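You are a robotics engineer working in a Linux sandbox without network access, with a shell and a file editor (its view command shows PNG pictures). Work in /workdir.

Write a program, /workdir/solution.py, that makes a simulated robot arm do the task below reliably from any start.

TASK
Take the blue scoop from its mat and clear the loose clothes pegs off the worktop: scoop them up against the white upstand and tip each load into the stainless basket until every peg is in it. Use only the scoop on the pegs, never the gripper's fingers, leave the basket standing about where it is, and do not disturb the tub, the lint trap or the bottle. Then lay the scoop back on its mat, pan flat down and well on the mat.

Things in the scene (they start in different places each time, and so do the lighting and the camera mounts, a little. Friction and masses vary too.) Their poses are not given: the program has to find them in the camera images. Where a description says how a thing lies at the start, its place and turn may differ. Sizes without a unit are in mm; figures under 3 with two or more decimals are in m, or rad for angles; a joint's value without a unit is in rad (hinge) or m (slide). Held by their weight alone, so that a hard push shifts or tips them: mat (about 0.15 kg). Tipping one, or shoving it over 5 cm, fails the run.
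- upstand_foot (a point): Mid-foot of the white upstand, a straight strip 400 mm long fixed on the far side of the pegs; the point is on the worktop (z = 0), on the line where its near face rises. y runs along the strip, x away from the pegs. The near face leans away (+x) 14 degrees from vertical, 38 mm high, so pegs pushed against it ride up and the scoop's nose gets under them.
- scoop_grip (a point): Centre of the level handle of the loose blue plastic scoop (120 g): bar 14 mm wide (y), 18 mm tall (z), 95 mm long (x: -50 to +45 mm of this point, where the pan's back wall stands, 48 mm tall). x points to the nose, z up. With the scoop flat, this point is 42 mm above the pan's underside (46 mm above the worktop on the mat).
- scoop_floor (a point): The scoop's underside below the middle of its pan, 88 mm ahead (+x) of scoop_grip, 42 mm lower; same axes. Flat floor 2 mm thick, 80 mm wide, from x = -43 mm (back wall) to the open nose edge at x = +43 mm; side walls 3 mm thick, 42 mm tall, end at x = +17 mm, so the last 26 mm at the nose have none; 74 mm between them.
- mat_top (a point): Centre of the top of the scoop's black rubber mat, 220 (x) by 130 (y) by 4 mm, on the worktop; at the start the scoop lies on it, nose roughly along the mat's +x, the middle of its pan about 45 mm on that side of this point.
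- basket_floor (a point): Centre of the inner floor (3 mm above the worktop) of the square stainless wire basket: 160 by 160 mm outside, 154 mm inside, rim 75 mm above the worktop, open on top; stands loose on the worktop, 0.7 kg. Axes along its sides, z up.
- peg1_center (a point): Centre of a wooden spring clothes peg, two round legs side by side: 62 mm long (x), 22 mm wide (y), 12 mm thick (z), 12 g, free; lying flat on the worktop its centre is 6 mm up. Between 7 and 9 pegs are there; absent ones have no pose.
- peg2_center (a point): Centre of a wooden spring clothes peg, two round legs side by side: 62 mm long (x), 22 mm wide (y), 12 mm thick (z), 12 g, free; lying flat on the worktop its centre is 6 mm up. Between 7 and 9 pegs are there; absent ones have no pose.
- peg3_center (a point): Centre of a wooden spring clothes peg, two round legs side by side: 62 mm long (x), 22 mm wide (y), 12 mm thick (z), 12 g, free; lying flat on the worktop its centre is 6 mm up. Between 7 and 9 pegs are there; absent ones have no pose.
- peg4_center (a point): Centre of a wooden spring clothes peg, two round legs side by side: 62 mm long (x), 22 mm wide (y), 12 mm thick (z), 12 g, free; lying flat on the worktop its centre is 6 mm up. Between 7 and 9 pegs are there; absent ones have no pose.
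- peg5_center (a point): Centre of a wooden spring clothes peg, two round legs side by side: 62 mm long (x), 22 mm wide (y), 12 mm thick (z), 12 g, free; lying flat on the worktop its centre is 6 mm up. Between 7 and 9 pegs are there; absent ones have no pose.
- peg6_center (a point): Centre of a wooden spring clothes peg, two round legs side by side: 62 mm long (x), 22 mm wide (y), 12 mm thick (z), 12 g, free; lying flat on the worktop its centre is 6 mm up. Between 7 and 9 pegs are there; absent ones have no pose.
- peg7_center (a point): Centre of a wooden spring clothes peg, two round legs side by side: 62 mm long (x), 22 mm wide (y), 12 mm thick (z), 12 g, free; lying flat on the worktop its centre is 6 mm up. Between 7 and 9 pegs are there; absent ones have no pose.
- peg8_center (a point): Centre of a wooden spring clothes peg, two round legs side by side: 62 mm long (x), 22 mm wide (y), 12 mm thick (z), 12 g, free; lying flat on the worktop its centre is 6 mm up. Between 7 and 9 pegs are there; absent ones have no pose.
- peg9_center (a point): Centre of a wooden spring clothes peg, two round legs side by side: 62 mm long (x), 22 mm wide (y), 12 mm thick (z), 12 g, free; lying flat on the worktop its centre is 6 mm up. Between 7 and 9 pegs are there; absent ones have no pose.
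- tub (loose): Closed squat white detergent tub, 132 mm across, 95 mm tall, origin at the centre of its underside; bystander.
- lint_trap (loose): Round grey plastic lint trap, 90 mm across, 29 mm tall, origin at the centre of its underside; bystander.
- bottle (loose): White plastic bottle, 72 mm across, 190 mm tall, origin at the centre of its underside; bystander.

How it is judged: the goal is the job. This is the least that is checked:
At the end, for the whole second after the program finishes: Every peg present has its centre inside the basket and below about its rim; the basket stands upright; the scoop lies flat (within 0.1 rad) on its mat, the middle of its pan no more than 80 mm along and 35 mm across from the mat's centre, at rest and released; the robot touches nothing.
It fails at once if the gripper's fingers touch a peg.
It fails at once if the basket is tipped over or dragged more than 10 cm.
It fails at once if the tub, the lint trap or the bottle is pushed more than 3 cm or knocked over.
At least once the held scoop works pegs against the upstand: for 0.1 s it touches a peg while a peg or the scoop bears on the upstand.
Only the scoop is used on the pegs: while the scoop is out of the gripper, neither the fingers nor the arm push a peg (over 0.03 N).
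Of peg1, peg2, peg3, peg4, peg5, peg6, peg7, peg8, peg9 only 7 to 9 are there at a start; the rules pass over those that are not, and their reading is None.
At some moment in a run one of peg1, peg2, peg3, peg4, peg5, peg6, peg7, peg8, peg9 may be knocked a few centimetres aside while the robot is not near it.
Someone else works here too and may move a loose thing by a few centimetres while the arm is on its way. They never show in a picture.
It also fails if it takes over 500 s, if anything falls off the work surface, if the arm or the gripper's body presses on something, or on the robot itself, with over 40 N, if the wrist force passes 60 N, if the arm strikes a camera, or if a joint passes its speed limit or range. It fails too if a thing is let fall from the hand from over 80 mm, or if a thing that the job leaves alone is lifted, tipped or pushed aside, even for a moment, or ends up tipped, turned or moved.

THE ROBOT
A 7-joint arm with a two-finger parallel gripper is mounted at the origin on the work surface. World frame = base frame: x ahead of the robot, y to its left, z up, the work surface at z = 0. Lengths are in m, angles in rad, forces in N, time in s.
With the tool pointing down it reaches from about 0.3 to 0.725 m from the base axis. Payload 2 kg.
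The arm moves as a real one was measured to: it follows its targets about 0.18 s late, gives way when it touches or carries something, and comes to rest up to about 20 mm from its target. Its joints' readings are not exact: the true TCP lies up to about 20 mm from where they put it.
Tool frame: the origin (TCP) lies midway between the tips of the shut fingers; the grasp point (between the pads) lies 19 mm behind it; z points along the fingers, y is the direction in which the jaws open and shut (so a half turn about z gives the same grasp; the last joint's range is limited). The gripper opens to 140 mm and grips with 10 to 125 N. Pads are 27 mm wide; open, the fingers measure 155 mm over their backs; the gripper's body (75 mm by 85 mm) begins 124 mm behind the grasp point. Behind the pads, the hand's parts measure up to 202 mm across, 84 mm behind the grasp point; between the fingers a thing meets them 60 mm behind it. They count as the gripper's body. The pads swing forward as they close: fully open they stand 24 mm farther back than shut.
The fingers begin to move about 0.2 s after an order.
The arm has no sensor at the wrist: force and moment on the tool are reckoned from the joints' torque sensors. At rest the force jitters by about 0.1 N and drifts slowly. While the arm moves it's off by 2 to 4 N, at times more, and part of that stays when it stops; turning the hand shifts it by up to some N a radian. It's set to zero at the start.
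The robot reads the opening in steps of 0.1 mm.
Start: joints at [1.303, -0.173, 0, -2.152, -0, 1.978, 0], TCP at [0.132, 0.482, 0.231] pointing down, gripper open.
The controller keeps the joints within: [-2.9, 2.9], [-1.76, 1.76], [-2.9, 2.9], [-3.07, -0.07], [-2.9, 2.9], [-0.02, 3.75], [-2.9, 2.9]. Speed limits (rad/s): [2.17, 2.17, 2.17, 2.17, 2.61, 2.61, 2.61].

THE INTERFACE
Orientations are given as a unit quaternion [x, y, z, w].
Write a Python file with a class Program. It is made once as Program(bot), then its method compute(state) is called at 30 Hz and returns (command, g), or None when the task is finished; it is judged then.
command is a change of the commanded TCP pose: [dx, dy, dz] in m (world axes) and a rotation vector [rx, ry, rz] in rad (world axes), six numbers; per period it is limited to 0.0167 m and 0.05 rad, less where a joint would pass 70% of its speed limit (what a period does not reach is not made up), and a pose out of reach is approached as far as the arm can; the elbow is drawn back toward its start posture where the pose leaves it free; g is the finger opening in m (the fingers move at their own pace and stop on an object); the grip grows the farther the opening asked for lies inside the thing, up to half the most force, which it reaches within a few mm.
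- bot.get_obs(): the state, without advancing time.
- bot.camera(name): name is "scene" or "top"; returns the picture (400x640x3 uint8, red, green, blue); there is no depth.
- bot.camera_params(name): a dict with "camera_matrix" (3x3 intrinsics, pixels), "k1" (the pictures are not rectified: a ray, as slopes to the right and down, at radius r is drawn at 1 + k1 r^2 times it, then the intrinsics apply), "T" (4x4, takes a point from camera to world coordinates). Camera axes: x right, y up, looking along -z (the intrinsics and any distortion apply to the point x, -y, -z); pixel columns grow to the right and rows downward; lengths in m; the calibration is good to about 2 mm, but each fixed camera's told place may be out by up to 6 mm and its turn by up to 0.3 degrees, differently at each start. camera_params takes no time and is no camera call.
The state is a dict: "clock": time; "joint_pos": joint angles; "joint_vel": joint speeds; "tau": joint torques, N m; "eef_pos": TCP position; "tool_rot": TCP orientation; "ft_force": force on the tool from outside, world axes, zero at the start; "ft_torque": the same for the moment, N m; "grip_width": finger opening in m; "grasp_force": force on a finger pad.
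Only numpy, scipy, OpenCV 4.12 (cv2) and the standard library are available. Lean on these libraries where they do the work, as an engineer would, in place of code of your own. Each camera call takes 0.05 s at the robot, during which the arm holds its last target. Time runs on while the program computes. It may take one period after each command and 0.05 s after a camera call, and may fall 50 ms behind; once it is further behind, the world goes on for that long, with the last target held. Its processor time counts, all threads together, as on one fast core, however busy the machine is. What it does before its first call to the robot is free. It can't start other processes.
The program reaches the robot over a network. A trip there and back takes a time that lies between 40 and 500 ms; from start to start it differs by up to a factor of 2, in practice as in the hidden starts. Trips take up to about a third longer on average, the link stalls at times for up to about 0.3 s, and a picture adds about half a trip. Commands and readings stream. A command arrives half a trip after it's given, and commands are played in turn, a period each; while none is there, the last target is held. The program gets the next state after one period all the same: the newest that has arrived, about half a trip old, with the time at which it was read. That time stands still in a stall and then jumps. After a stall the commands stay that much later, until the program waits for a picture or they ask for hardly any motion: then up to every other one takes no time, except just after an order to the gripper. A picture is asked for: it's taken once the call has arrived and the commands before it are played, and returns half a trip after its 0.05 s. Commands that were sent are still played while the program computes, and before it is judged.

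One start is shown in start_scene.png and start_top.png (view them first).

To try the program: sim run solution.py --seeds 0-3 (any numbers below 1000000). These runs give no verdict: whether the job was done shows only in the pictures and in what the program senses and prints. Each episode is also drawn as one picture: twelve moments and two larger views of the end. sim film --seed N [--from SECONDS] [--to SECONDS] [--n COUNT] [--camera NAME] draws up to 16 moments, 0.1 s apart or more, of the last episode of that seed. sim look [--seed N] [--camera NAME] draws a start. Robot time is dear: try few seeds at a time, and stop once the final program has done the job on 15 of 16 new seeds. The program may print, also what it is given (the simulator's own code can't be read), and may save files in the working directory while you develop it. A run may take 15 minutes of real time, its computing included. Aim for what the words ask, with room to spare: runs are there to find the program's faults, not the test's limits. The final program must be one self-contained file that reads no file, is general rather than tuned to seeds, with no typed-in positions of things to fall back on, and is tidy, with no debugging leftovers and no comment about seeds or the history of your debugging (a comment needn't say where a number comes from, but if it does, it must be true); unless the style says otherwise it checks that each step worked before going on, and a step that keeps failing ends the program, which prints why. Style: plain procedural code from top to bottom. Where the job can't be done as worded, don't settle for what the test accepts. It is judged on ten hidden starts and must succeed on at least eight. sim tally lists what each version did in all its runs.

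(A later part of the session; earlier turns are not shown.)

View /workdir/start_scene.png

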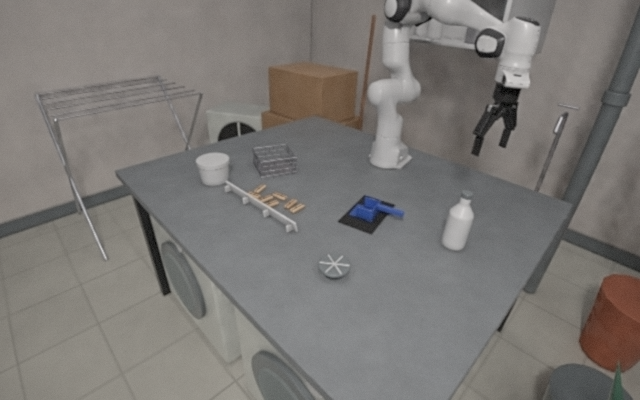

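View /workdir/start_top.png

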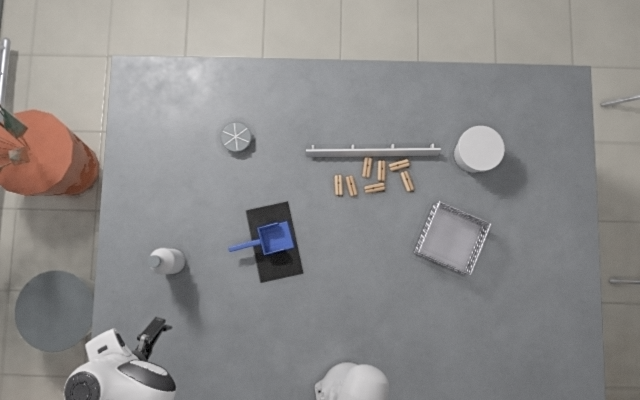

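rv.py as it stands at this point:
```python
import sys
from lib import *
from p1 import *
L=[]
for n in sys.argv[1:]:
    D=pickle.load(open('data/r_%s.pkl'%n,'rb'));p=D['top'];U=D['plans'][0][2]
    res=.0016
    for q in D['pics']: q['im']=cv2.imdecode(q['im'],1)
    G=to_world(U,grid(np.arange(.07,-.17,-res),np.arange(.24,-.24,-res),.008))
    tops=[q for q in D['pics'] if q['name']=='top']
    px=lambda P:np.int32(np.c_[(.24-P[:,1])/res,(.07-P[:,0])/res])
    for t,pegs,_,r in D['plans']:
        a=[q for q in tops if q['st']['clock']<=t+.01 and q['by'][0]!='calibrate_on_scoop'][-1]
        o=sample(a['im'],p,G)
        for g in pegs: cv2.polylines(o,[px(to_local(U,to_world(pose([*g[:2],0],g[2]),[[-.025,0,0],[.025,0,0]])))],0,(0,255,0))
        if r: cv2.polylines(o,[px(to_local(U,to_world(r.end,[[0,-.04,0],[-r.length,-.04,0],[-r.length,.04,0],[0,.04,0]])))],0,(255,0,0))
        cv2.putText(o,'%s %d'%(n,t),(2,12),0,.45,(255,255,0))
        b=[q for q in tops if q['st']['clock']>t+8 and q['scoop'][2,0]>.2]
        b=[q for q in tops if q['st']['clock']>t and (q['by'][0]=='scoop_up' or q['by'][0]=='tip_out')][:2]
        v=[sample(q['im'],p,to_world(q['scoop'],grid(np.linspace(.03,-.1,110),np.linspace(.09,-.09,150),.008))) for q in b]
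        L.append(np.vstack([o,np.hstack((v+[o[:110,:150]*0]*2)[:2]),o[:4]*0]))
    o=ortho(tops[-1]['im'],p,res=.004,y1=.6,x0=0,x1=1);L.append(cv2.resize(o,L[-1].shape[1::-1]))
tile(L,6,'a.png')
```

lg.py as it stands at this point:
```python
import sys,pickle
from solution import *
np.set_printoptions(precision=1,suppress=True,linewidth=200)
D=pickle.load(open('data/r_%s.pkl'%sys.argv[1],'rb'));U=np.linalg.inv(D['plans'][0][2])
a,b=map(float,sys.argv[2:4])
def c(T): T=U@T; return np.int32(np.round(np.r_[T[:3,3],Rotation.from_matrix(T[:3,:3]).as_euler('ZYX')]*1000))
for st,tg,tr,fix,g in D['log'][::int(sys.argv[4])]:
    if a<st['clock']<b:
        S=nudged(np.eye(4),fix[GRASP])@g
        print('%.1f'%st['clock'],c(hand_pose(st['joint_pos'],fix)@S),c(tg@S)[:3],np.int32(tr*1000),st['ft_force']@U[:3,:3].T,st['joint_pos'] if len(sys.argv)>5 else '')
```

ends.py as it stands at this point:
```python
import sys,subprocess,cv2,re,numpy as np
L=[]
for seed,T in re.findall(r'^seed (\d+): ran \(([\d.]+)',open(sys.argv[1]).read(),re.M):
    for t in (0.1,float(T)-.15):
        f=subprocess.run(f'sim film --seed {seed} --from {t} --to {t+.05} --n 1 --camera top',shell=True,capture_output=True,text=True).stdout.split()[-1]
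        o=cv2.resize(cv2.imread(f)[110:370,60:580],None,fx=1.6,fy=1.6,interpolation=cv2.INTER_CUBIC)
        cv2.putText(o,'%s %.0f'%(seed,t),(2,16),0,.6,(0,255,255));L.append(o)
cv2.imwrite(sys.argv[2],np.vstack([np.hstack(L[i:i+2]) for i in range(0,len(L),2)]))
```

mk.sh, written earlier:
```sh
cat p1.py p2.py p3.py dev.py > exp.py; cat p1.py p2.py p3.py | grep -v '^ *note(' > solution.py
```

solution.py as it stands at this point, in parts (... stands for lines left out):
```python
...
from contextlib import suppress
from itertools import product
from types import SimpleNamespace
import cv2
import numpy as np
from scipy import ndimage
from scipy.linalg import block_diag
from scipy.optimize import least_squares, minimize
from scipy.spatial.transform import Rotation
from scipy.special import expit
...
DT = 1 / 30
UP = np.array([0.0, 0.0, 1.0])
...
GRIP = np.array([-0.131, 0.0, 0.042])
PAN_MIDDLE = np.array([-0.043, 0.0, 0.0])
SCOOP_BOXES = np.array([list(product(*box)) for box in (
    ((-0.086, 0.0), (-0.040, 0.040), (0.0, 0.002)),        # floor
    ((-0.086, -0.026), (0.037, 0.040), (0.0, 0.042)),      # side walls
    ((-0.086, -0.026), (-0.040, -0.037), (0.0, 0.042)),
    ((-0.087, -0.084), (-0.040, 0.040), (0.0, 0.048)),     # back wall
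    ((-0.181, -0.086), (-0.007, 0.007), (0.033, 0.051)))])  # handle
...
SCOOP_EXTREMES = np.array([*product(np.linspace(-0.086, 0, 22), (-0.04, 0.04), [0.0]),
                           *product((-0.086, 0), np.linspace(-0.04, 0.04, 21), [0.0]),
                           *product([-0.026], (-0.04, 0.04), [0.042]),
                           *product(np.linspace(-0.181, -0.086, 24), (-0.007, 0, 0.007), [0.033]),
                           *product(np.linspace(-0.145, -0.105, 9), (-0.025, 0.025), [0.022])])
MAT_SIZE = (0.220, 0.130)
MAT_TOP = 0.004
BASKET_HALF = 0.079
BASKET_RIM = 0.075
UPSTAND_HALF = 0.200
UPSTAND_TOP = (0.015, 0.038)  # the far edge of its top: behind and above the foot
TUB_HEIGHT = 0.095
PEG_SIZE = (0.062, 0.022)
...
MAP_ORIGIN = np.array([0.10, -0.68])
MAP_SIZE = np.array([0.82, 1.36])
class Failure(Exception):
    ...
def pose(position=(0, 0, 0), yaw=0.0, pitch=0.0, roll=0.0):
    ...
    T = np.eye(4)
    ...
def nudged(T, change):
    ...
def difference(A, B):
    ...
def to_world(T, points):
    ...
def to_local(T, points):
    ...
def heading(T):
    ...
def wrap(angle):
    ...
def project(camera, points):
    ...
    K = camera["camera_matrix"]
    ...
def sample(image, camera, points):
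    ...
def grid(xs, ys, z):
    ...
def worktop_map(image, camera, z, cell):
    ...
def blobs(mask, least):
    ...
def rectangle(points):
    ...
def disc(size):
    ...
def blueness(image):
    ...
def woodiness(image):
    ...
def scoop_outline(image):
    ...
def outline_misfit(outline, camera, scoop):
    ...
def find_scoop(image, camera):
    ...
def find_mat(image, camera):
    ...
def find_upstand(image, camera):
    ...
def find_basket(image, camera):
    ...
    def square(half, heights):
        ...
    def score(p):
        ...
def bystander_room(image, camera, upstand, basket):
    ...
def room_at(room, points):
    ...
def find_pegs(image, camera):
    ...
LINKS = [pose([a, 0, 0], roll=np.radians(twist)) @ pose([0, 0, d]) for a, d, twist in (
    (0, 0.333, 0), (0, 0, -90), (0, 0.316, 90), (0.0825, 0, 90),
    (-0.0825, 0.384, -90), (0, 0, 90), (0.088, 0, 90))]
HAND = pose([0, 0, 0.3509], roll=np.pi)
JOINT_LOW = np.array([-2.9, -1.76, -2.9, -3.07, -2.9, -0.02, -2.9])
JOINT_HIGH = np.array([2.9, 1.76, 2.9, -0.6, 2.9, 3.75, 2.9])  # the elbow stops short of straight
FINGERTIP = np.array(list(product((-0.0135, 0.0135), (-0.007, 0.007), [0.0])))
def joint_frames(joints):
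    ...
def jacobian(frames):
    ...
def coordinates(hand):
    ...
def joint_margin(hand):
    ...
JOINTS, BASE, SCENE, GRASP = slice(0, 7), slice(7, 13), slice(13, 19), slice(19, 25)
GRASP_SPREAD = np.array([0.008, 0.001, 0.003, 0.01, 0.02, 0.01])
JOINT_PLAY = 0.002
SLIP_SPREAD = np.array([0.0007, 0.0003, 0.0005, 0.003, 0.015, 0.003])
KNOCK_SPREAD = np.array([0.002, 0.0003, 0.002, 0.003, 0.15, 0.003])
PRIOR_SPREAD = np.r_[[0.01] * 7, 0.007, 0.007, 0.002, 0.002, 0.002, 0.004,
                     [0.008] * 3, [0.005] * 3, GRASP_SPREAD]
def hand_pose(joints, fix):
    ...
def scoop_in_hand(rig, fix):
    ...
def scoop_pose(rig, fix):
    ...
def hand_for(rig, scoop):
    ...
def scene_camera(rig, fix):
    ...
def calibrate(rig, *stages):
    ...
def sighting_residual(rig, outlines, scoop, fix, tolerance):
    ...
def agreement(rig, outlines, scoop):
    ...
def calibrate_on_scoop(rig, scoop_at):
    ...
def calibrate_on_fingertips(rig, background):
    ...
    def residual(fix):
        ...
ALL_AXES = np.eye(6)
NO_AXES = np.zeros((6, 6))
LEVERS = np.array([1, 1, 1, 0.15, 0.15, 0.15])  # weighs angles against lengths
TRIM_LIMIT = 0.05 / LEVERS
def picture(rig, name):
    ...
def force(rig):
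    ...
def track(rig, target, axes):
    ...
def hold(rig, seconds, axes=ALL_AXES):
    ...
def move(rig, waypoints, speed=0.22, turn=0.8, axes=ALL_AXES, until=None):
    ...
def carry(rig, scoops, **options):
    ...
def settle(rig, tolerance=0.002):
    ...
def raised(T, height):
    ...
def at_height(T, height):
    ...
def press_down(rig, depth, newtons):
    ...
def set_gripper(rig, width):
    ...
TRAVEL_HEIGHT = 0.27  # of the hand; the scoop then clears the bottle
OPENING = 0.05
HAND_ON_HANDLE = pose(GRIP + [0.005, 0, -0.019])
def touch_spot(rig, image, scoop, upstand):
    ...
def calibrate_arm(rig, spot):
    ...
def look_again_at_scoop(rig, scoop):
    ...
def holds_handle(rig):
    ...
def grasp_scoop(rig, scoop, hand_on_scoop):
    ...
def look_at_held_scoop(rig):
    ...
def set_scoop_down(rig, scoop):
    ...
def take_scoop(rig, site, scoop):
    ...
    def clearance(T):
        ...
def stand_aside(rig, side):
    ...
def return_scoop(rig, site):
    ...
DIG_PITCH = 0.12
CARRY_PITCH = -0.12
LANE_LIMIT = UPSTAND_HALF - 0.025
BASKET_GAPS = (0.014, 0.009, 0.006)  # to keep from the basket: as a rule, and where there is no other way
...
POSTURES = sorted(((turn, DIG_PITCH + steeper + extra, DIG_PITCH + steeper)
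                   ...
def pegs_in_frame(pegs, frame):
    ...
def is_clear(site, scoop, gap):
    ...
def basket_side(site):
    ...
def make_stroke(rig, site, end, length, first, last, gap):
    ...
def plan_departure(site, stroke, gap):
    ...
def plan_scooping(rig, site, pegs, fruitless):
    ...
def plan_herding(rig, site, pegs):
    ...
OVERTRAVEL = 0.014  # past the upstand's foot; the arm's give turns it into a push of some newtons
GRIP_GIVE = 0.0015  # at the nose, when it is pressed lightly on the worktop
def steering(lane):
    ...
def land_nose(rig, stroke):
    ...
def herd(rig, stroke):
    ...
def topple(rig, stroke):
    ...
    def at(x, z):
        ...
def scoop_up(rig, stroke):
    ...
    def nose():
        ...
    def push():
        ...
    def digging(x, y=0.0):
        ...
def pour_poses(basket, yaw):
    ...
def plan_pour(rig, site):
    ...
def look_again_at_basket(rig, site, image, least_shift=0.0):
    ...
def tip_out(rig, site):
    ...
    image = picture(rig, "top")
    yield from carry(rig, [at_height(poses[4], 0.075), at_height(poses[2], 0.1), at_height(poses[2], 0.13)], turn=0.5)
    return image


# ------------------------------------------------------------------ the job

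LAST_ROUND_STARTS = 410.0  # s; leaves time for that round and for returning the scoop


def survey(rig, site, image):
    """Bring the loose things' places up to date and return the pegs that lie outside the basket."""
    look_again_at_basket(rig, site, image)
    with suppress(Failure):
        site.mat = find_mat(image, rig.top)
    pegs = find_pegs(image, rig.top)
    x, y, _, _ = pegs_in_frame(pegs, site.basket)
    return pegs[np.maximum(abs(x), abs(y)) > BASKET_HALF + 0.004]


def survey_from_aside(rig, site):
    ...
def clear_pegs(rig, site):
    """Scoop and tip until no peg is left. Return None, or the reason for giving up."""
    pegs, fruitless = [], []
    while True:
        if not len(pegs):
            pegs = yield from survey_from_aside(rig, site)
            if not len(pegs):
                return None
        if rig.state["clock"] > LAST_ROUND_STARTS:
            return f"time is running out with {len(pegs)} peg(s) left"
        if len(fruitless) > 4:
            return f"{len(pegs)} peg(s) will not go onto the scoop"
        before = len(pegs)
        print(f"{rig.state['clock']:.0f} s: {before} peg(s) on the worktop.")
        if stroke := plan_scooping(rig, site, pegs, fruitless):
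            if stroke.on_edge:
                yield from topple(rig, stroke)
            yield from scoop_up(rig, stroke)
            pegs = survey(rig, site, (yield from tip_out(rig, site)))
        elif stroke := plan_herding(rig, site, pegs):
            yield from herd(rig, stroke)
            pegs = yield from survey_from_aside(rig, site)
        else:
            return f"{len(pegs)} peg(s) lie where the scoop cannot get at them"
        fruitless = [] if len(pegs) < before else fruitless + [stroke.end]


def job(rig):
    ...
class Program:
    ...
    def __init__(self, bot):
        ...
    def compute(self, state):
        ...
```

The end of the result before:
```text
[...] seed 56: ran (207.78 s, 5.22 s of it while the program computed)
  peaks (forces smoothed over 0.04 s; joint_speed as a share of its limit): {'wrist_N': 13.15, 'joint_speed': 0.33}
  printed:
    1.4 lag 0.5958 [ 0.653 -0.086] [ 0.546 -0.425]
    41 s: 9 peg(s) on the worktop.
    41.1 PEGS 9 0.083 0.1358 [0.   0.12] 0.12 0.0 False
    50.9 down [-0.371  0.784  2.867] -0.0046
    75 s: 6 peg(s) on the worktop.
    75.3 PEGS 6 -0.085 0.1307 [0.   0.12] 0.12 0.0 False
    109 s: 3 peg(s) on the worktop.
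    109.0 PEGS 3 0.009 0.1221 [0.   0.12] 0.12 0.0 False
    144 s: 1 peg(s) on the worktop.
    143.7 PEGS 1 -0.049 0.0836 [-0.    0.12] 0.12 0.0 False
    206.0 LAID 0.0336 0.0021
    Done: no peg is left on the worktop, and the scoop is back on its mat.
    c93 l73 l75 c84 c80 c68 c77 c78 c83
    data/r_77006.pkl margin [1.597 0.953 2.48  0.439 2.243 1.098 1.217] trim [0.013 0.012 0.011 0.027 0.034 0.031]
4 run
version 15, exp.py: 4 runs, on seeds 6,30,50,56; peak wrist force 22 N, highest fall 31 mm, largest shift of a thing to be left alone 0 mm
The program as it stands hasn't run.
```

```bash
cd /workdir; sim tally | grep 'version 14'; grep -E '^ +(2[5-9]|30)[0-9]\.' o2.txt; python3 rv.py 72954 70758 65195; python3 lg.py 72954 295 306 12
```

View /workdir/a.png

```text
version 14, exp2.py: 1 runs, on seeds 9; peak wrist force 16 N, highest fall 26 mm, largest shift of a thing to be left alone 0 mm
    254.2 HERD 1 [-0.12  0.03  0.  ] 0.2302 0.9
    284.7 PEGS 1 0.017 0.1481 [0.   0.12] 0.12 0.0 False
    295.1 down [ 0.049 -1.059  3.687] -0.0031
    300.4 pushed -0.0032 9.3149
295.2 [-142   17   -2    1   95   -1] [-148   17  -14] [  4  -2   0 -14 -18 -11] [-3.3 -2.9  2.5] 
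295.6 [-142   17   -2    1   95   -1] [-140   17  -14] [  4  -2   0 -13 -18 -11] [-3.4 -2.9  2.5] 
296.0 [-142   17   -2    1   95   -1] [-124   17  -14] [  4  -2   0 -13 -18 -12] [-3.9 -2.8  3.1] 
296.4 [-136   17   -2   -1   90    0] [-108   17  -14] [  4  -2   0 -13 -18 -11] [-2.5 -2.8  1.7] 
296.8 [-115   17   -2   -3   80    1] [-92  17 -14] [  4  -2   0 -13 -18 -11] [-3.3 -2.9  2.9] 
297.2 [-96  18  -2  -4  69   2] [-76  17 -14] [  4  -2   0 -14 -18  -9] [-3.7 -2.2  2.3] 
297.6 [-78  18  -2  -5  61   3] [-60  17 -14] [  4  -2   0 -15 -18  -7] [-4.1 -1.3  4.8] 
298.0 [-62  18  -2  -5  62   3] [-44  17 -14] [  4  -3   0 -16 -18  -5] [-1.8 -1.9  1.6] 
298.4 [-46  17  -2  -6  63   2] [-28  17 -14] [  4  -3   0 -17 -18  -2] [-3.9 -1.8  2.6] 
298.8 [-31  17  -2  -7  65   1] [-12  17 -14] [  4  -4   0 -17 -18   0] [-5.  -1.3  1.5] 
299.2 [-15  16  -2  -7  66   0] [  4  17 -14] [  4  -4   0 -17 -18   2] [-3.3 -2.   2.2] 
299.6 [-4 16 -2 -8 76 -2] [ 14  17 -14] [  4  -4   0 -16 -18   6] [-7.2 -2.2  5.4] 
300.0 [ -3  16  -2  -9 103  -3] [ 14  17 -14] [  4  -4   0 -15 -18   9] [-11.7  -1.7   6.2] 
300.4 [ -3  15  -2  -8 116  -4] [ 14  17 -14] [  4  -4   0 -14 -18  12] [-12.7  -1.7   7.1] 
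300.8 [ -3  16  -2  -7 116  -4] [ 11  17 -10] [  4  -4   0 -12 -18  15] [-12.7  -1.6   7.1] 
301.2 [ -3  16  -2  -5 116  -4] [ 2 17  5] [  4  -3   0 -10 -18  17] [-12.9  -1.5   6.8] 
301.6 [-3 16 -2 -4 99 -3] [ 0 17 15] [  4  -3   0  -9 -18  19] [-11.5  -2.3   5.6] 
302.0 [-3 17  0  0 16 -1] [-8 17 21] [  4  -3   0  -8 -18  20] [-6.7 -1.   0.6] 
302.4 [ -2  16   4   5 -64   0] [-24  17  22] [  4  -3   0  -8 -18  19] [-3.  -1.9 -2.4] 
302.8 [ -7  16  10   8 -96   0] [-40  17  24] [  4  -2   0  -8 -18  16] [ 0.1 -1.6 -3.2] 
303.2 [-22  17  13  10 -96   0] [-55  17  26] [  4  -1   0  -8 -18  13] [-0.9 -2.7 -2.5] 
303.6 [-40  18  14  13 -94  -1] [-60  17  26] [  4  -1   0  -8 -18   9] [-2.8 -0.6 -2.4] 
304.0 [-54  18  16  15 -94  -1] [-60  17  26] [  4   0   1  -7 -20   3] [-2.4 -1.  -3.5] 
305.0 [ -55   18   21   12 -100   -1] [-60  17  27] [  4   0   4  -7 -22  -2] [-1.3 -1.4 -3. ] 
305.4 [ -55   18   21   11 -100   -1] [-60  17  59] [  2   0   6  -6 -22  -7] [-1.6 -1.6 -3.2] 
305.8 [ -50   18   40    8 -122    0] [-61  26 105] [  0   0   7  -6 -18 -11] [-0.5 -1.1 -4.2]
```

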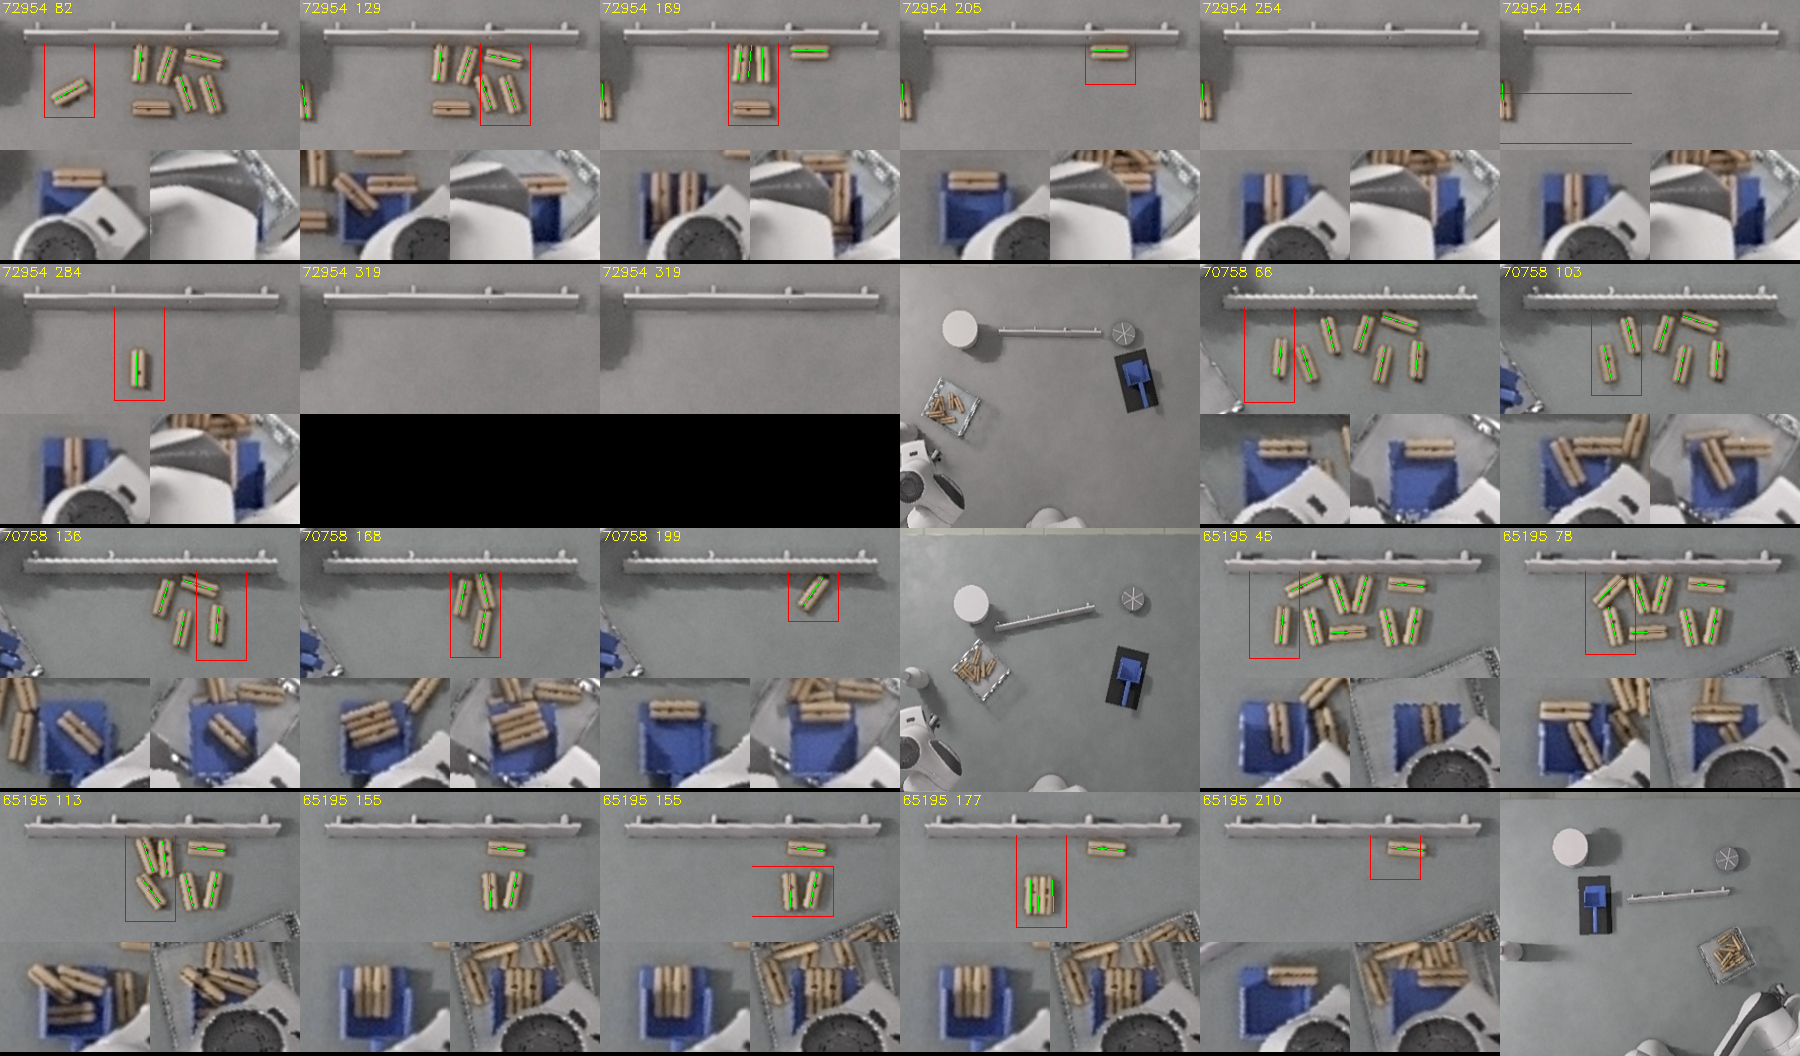

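```bash
cd /workdir; python3 - <<'E'
s=open('p3.py').read()
s=s.replace("> BASKET_HALF + 0.004]","> BASKET_HALF + 0.008]")
s=s.replace("pegs, fruitless = [], []","pegs, fruitless = np.empty((0, 3)), []")
s=s.replace('''        if not len(pegs):
            pegs = yield from survey_from_aside(rig, site)
            if not len(pegs):
                return None
''','''        stroke = plan_scooping(rig, site, pegs, fruitless)
        if not stroke:  # nothing more to scoop, as far as known: make sure with a clear view
            pegs = yield from survey_from_aside(rig, site)
            if not len(pegs):
                return None
            stroke = plan_scooping(rig, site, pegs, fruitless)
''')
s=s.replace("        if stroke := plan_scooping(rig, site, pegs, fruitless):","        if stroke:")
s=s.replace('''            yield from herd(rig, stroke)
            pegs = yield from survey_from_aside(rig, site)
''','''            yield from herd(rig, stroke)
            pegs = np.empty((0, 3))  # they have moved and must be found again
            fruitless.append(stroke.end)
''')
s=s.replace("        fruitless = [] if len(pegs) < before else fruitless + [stroke.end]\n","")
s=s.replace("(yield from tip_out(rig, site)))\n","(yield from tip_out(rig, site)))\n            fruitless = [] if len(pegs) < before else fruitless + [stroke.end]\n")
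s=s.replace("s: {before} peg(s)","s: about {before} peg(s)").replace("LAST_ROUND_STARTS = 410.0","LAST_ROUND_STARTS = 405.0")
open('p3.py','w').write(s)
E
sh mk.sh; sed -n '/^def clear_pegs/,/^def job/p' solution.py; python3 -c "
from solution import *
import pickle
print(plan_scooping(None,pickle.load(open('data/r_72954.pkl','rb'))['site'],np.empty((0,3)),[]))" && { sim run solution.py --seeds 200-203 > f1.txt; sim tally | tail -1; sim run solution.py --seeds 204-207 > f2.txt; sim tally | tail -1; cat f1.txt f2.txt | grep -v drawn; python3 ends.py f1.txt a.png; python3 ends.py f2.txt b.png; }
```

View /workdir/a.png

View /workdir/b.png

```text
def clear_pegs(rig, site):
    """Scoop and tip until no peg is left. Return None, or the reason for giving up."""
    pegs, fruitless = np.empty((0, 3)), []
    while True:
        stroke = plan_scooping(rig, site, pegs, fruitless)
        if not stroke:  # nothing more to scoop, as far as known: make sure with a clear view
            pegs = yield from survey_from_aside(rig, site)
            if not len(pegs):
                return None
            stroke = plan_scooping(rig, site, pegs, fruitless)
        if rig.state["clock"] > LAST_ROUND_STARTS:
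            return f"time is running out with {len(pegs)} peg(s) left"
        if len(fruitless) > 4:
            return f"{len(pegs)} peg(s) will not go onto the scoop"
        before = len(pegs)
        print(f"{rig.state['clock']:.0f} s: about {before} peg(s) on the worktop.")
        if stroke:
            if stroke.on_edge:
                yield from topple(rig, stroke)
            yield from scoop_up(rig, stroke)
            pegs = survey(rig, site, (yield from tip_out(rig, site)))
            fruitless = [] if len(pegs) < before else fruitless + [stroke.end]
        elif stroke := plan_herding(rig, site, pegs):
            yield from herd(rig, stroke)
            pegs = np.empty((0, 3))  # they have moved and must be found again
            fruitless.append(stroke.end)
        else:
            return f"{len(pegs)} peg(s) lie where the scoop cannot get at them"


def job(rig):
None
version 16, solution.py as it stands: 4 runs, on seeds 200-203; peak wrist force 22 N, highest fall 34 mm, largest shift of a thing to be left alone 0 mm
version 16, solution.py as it stands: 8 runs, on seeds 200-207; peak wrist force 22 N, highest fall 40 mm, largest shift of a thing to be left alone 0 mm
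seed 200: ran (283.51 s, 5.61 s of it while the program computed)
  peaks (forces smoothed over 0.04 s; joint_speed as a share of its limit): {'wrist_N': 22.47, 'joint_speed': 0.34}
  printed:
    43 s: about 9 peg(s) on the worktop.
    75 s: about 6 peg(s) on the worktop.
    112 s: about 5 peg(s) on the worktop.
    147 s: about 5 peg(s) on the worktop.
    187 s: about 2 peg(s) on the worktop.
    220 s: about 1 peg(s) on the worktop.
    Done: no peg is left on the worktop, and the scoop is back on its mat.
seed 201: ran (253.95 s, 4.85 s of it while the program computed)
  peaks (forces smoothed over 0.04 s; joint_speed as a share of its limit): {'wrist_N': 14.79, 'joint_speed': 0.37}; upsets: ['peg6 knocked at 11.5 s']
  printed:
    41 s: about 8 peg(s) on the worktop.
    76 s: about 7 peg(s) on the worktop.
    110 s: about 4 peg(s) on the worktop.
    145 s: about 3 peg(s) on the worktop.
    181 s: about 1 peg(s) on the worktop.
    Done: no peg is left on the worktop, and the scoop is back on its mat.
seed 202: ran (228.7 s, 5.24 s of it while the program computed)
  peaks (forces smoothed over 0.04 s; joint_speed as a share of its limit): {'wrist_N': 13.11, 'joint_speed': 0.38}; upsets: ['peg2 knocked at 36.1 s']
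  printed:
    73 s: about 7 peg(s) on the worktop.
    106 s: about 5 peg(s) on the worktop.
    138 s: about 3 peg(s) on the worktop.
    171 s: about 1 peg(s) on the worktop.
    Done: no peg is left on the worktop, and the scoop is back on its mat.
seed 203: ran (253.22 s, 5.25 s of it while the program computed)
  peaks (forces smoothed over 0.04 s; joint_speed as a share of its limit): {'wrist_N': 17.38, 'joint_speed': 0.3}; upsets: ['peg8 knocked at 15.7 s', 'basket was moved 23 mm at 71.9 s']
  printed:
    44 s: about 8 peg(s) on the worktop.
    83 s: about 7 peg(s) on the worktop.
    120 s: about 4 peg(s) on the worktop.
    154 s: about 2 peg(s) on the worktop.
    188 s: about 1 peg(s) on the worktop.
    Done: no peg is left on the worktop, and the scoop is back on its mat.
4 run
seed 204: ran (221.01 s, 4.33 s of it while the program computed)
  peaks (forces smoothed over 0.04 s; joint_speed as a share of its limit): {'wrist_N': 13.16, 'joint_speed': 0.39}; upsets: ['peg1 knocked at 25.5 s']
  printed:
    42 s: about 7 peg(s) on the worktop.
    87 s: about 5 peg(s) on the worktop.
    123 s: about 2 peg(s) on the worktop.
    159 s: about 1 peg(s) on the worktop.
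    Done: no peg is left on the worktop, and the scoop is back on its mat.
seed 205: ran (268.6 s, 5.08 s of it while the program computed)
  peaks (forces smoothed over 0.04 s; joint_speed as a share of its limit): {'wrist_N': 13.99, 'joint_speed': 0.31}; upsets: ['peg1 knocked at 14.4 s', 'basket was moved 21 mm at 70.2 s']
  printed:
    45 s: about 9 peg(s) on the worktop.
    82 s: about 6 peg(s) on the worktop.
    120 s: about 4 peg(s) on the worktop.
    158 s: about 3 peg(s) on the worktop.
    199 s: about 2 peg(s) on the worktop.
    Done: no peg is left on the worktop, and the scoop is back on its mat.
seed 206: ran (200.82 s, 4.34 s of it while the program computed)
  peaks (forces smoothed over 0.04 s; joint_speed as a share of its limit): {'wrist_N': 13.42, 'joint_speed': 0.32}; upsets: ['basket was moved 22 mm at 59.5 s', 'peg6 knocked at 64.0 s']
  printed:
    38 s: about 7 peg(s) on the worktop.
    70 s: about 4 peg(s) on the worktop.
    104 s: about 3 peg(s) on the worktop.
    140 s: about 2 peg(s) on the worktop.
    Done: no peg is left on the worktop, and the scoop is back on its mat.
seed 207: ran (178.91 s, 3.92 s of it while the program computed)
  peaks (forces smoothed over 0.04 s; joint_speed as a share of its limit): {'wrist_N': 18.71, 'joint_speed': 0.34}; upsets: ['peg6 knocked at 49.2 s', 'basket was moved 16 mm at 62.2 s']
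  printed:
    43 s: about 9 peg(s) on the worktop.
    75 s: about 6 peg(s) on the worktop.
    110 s: about 3 peg(s) on the worktop.
    Done: no peg is left on the worktop, and the scoop is back on its mat.
4 run
```

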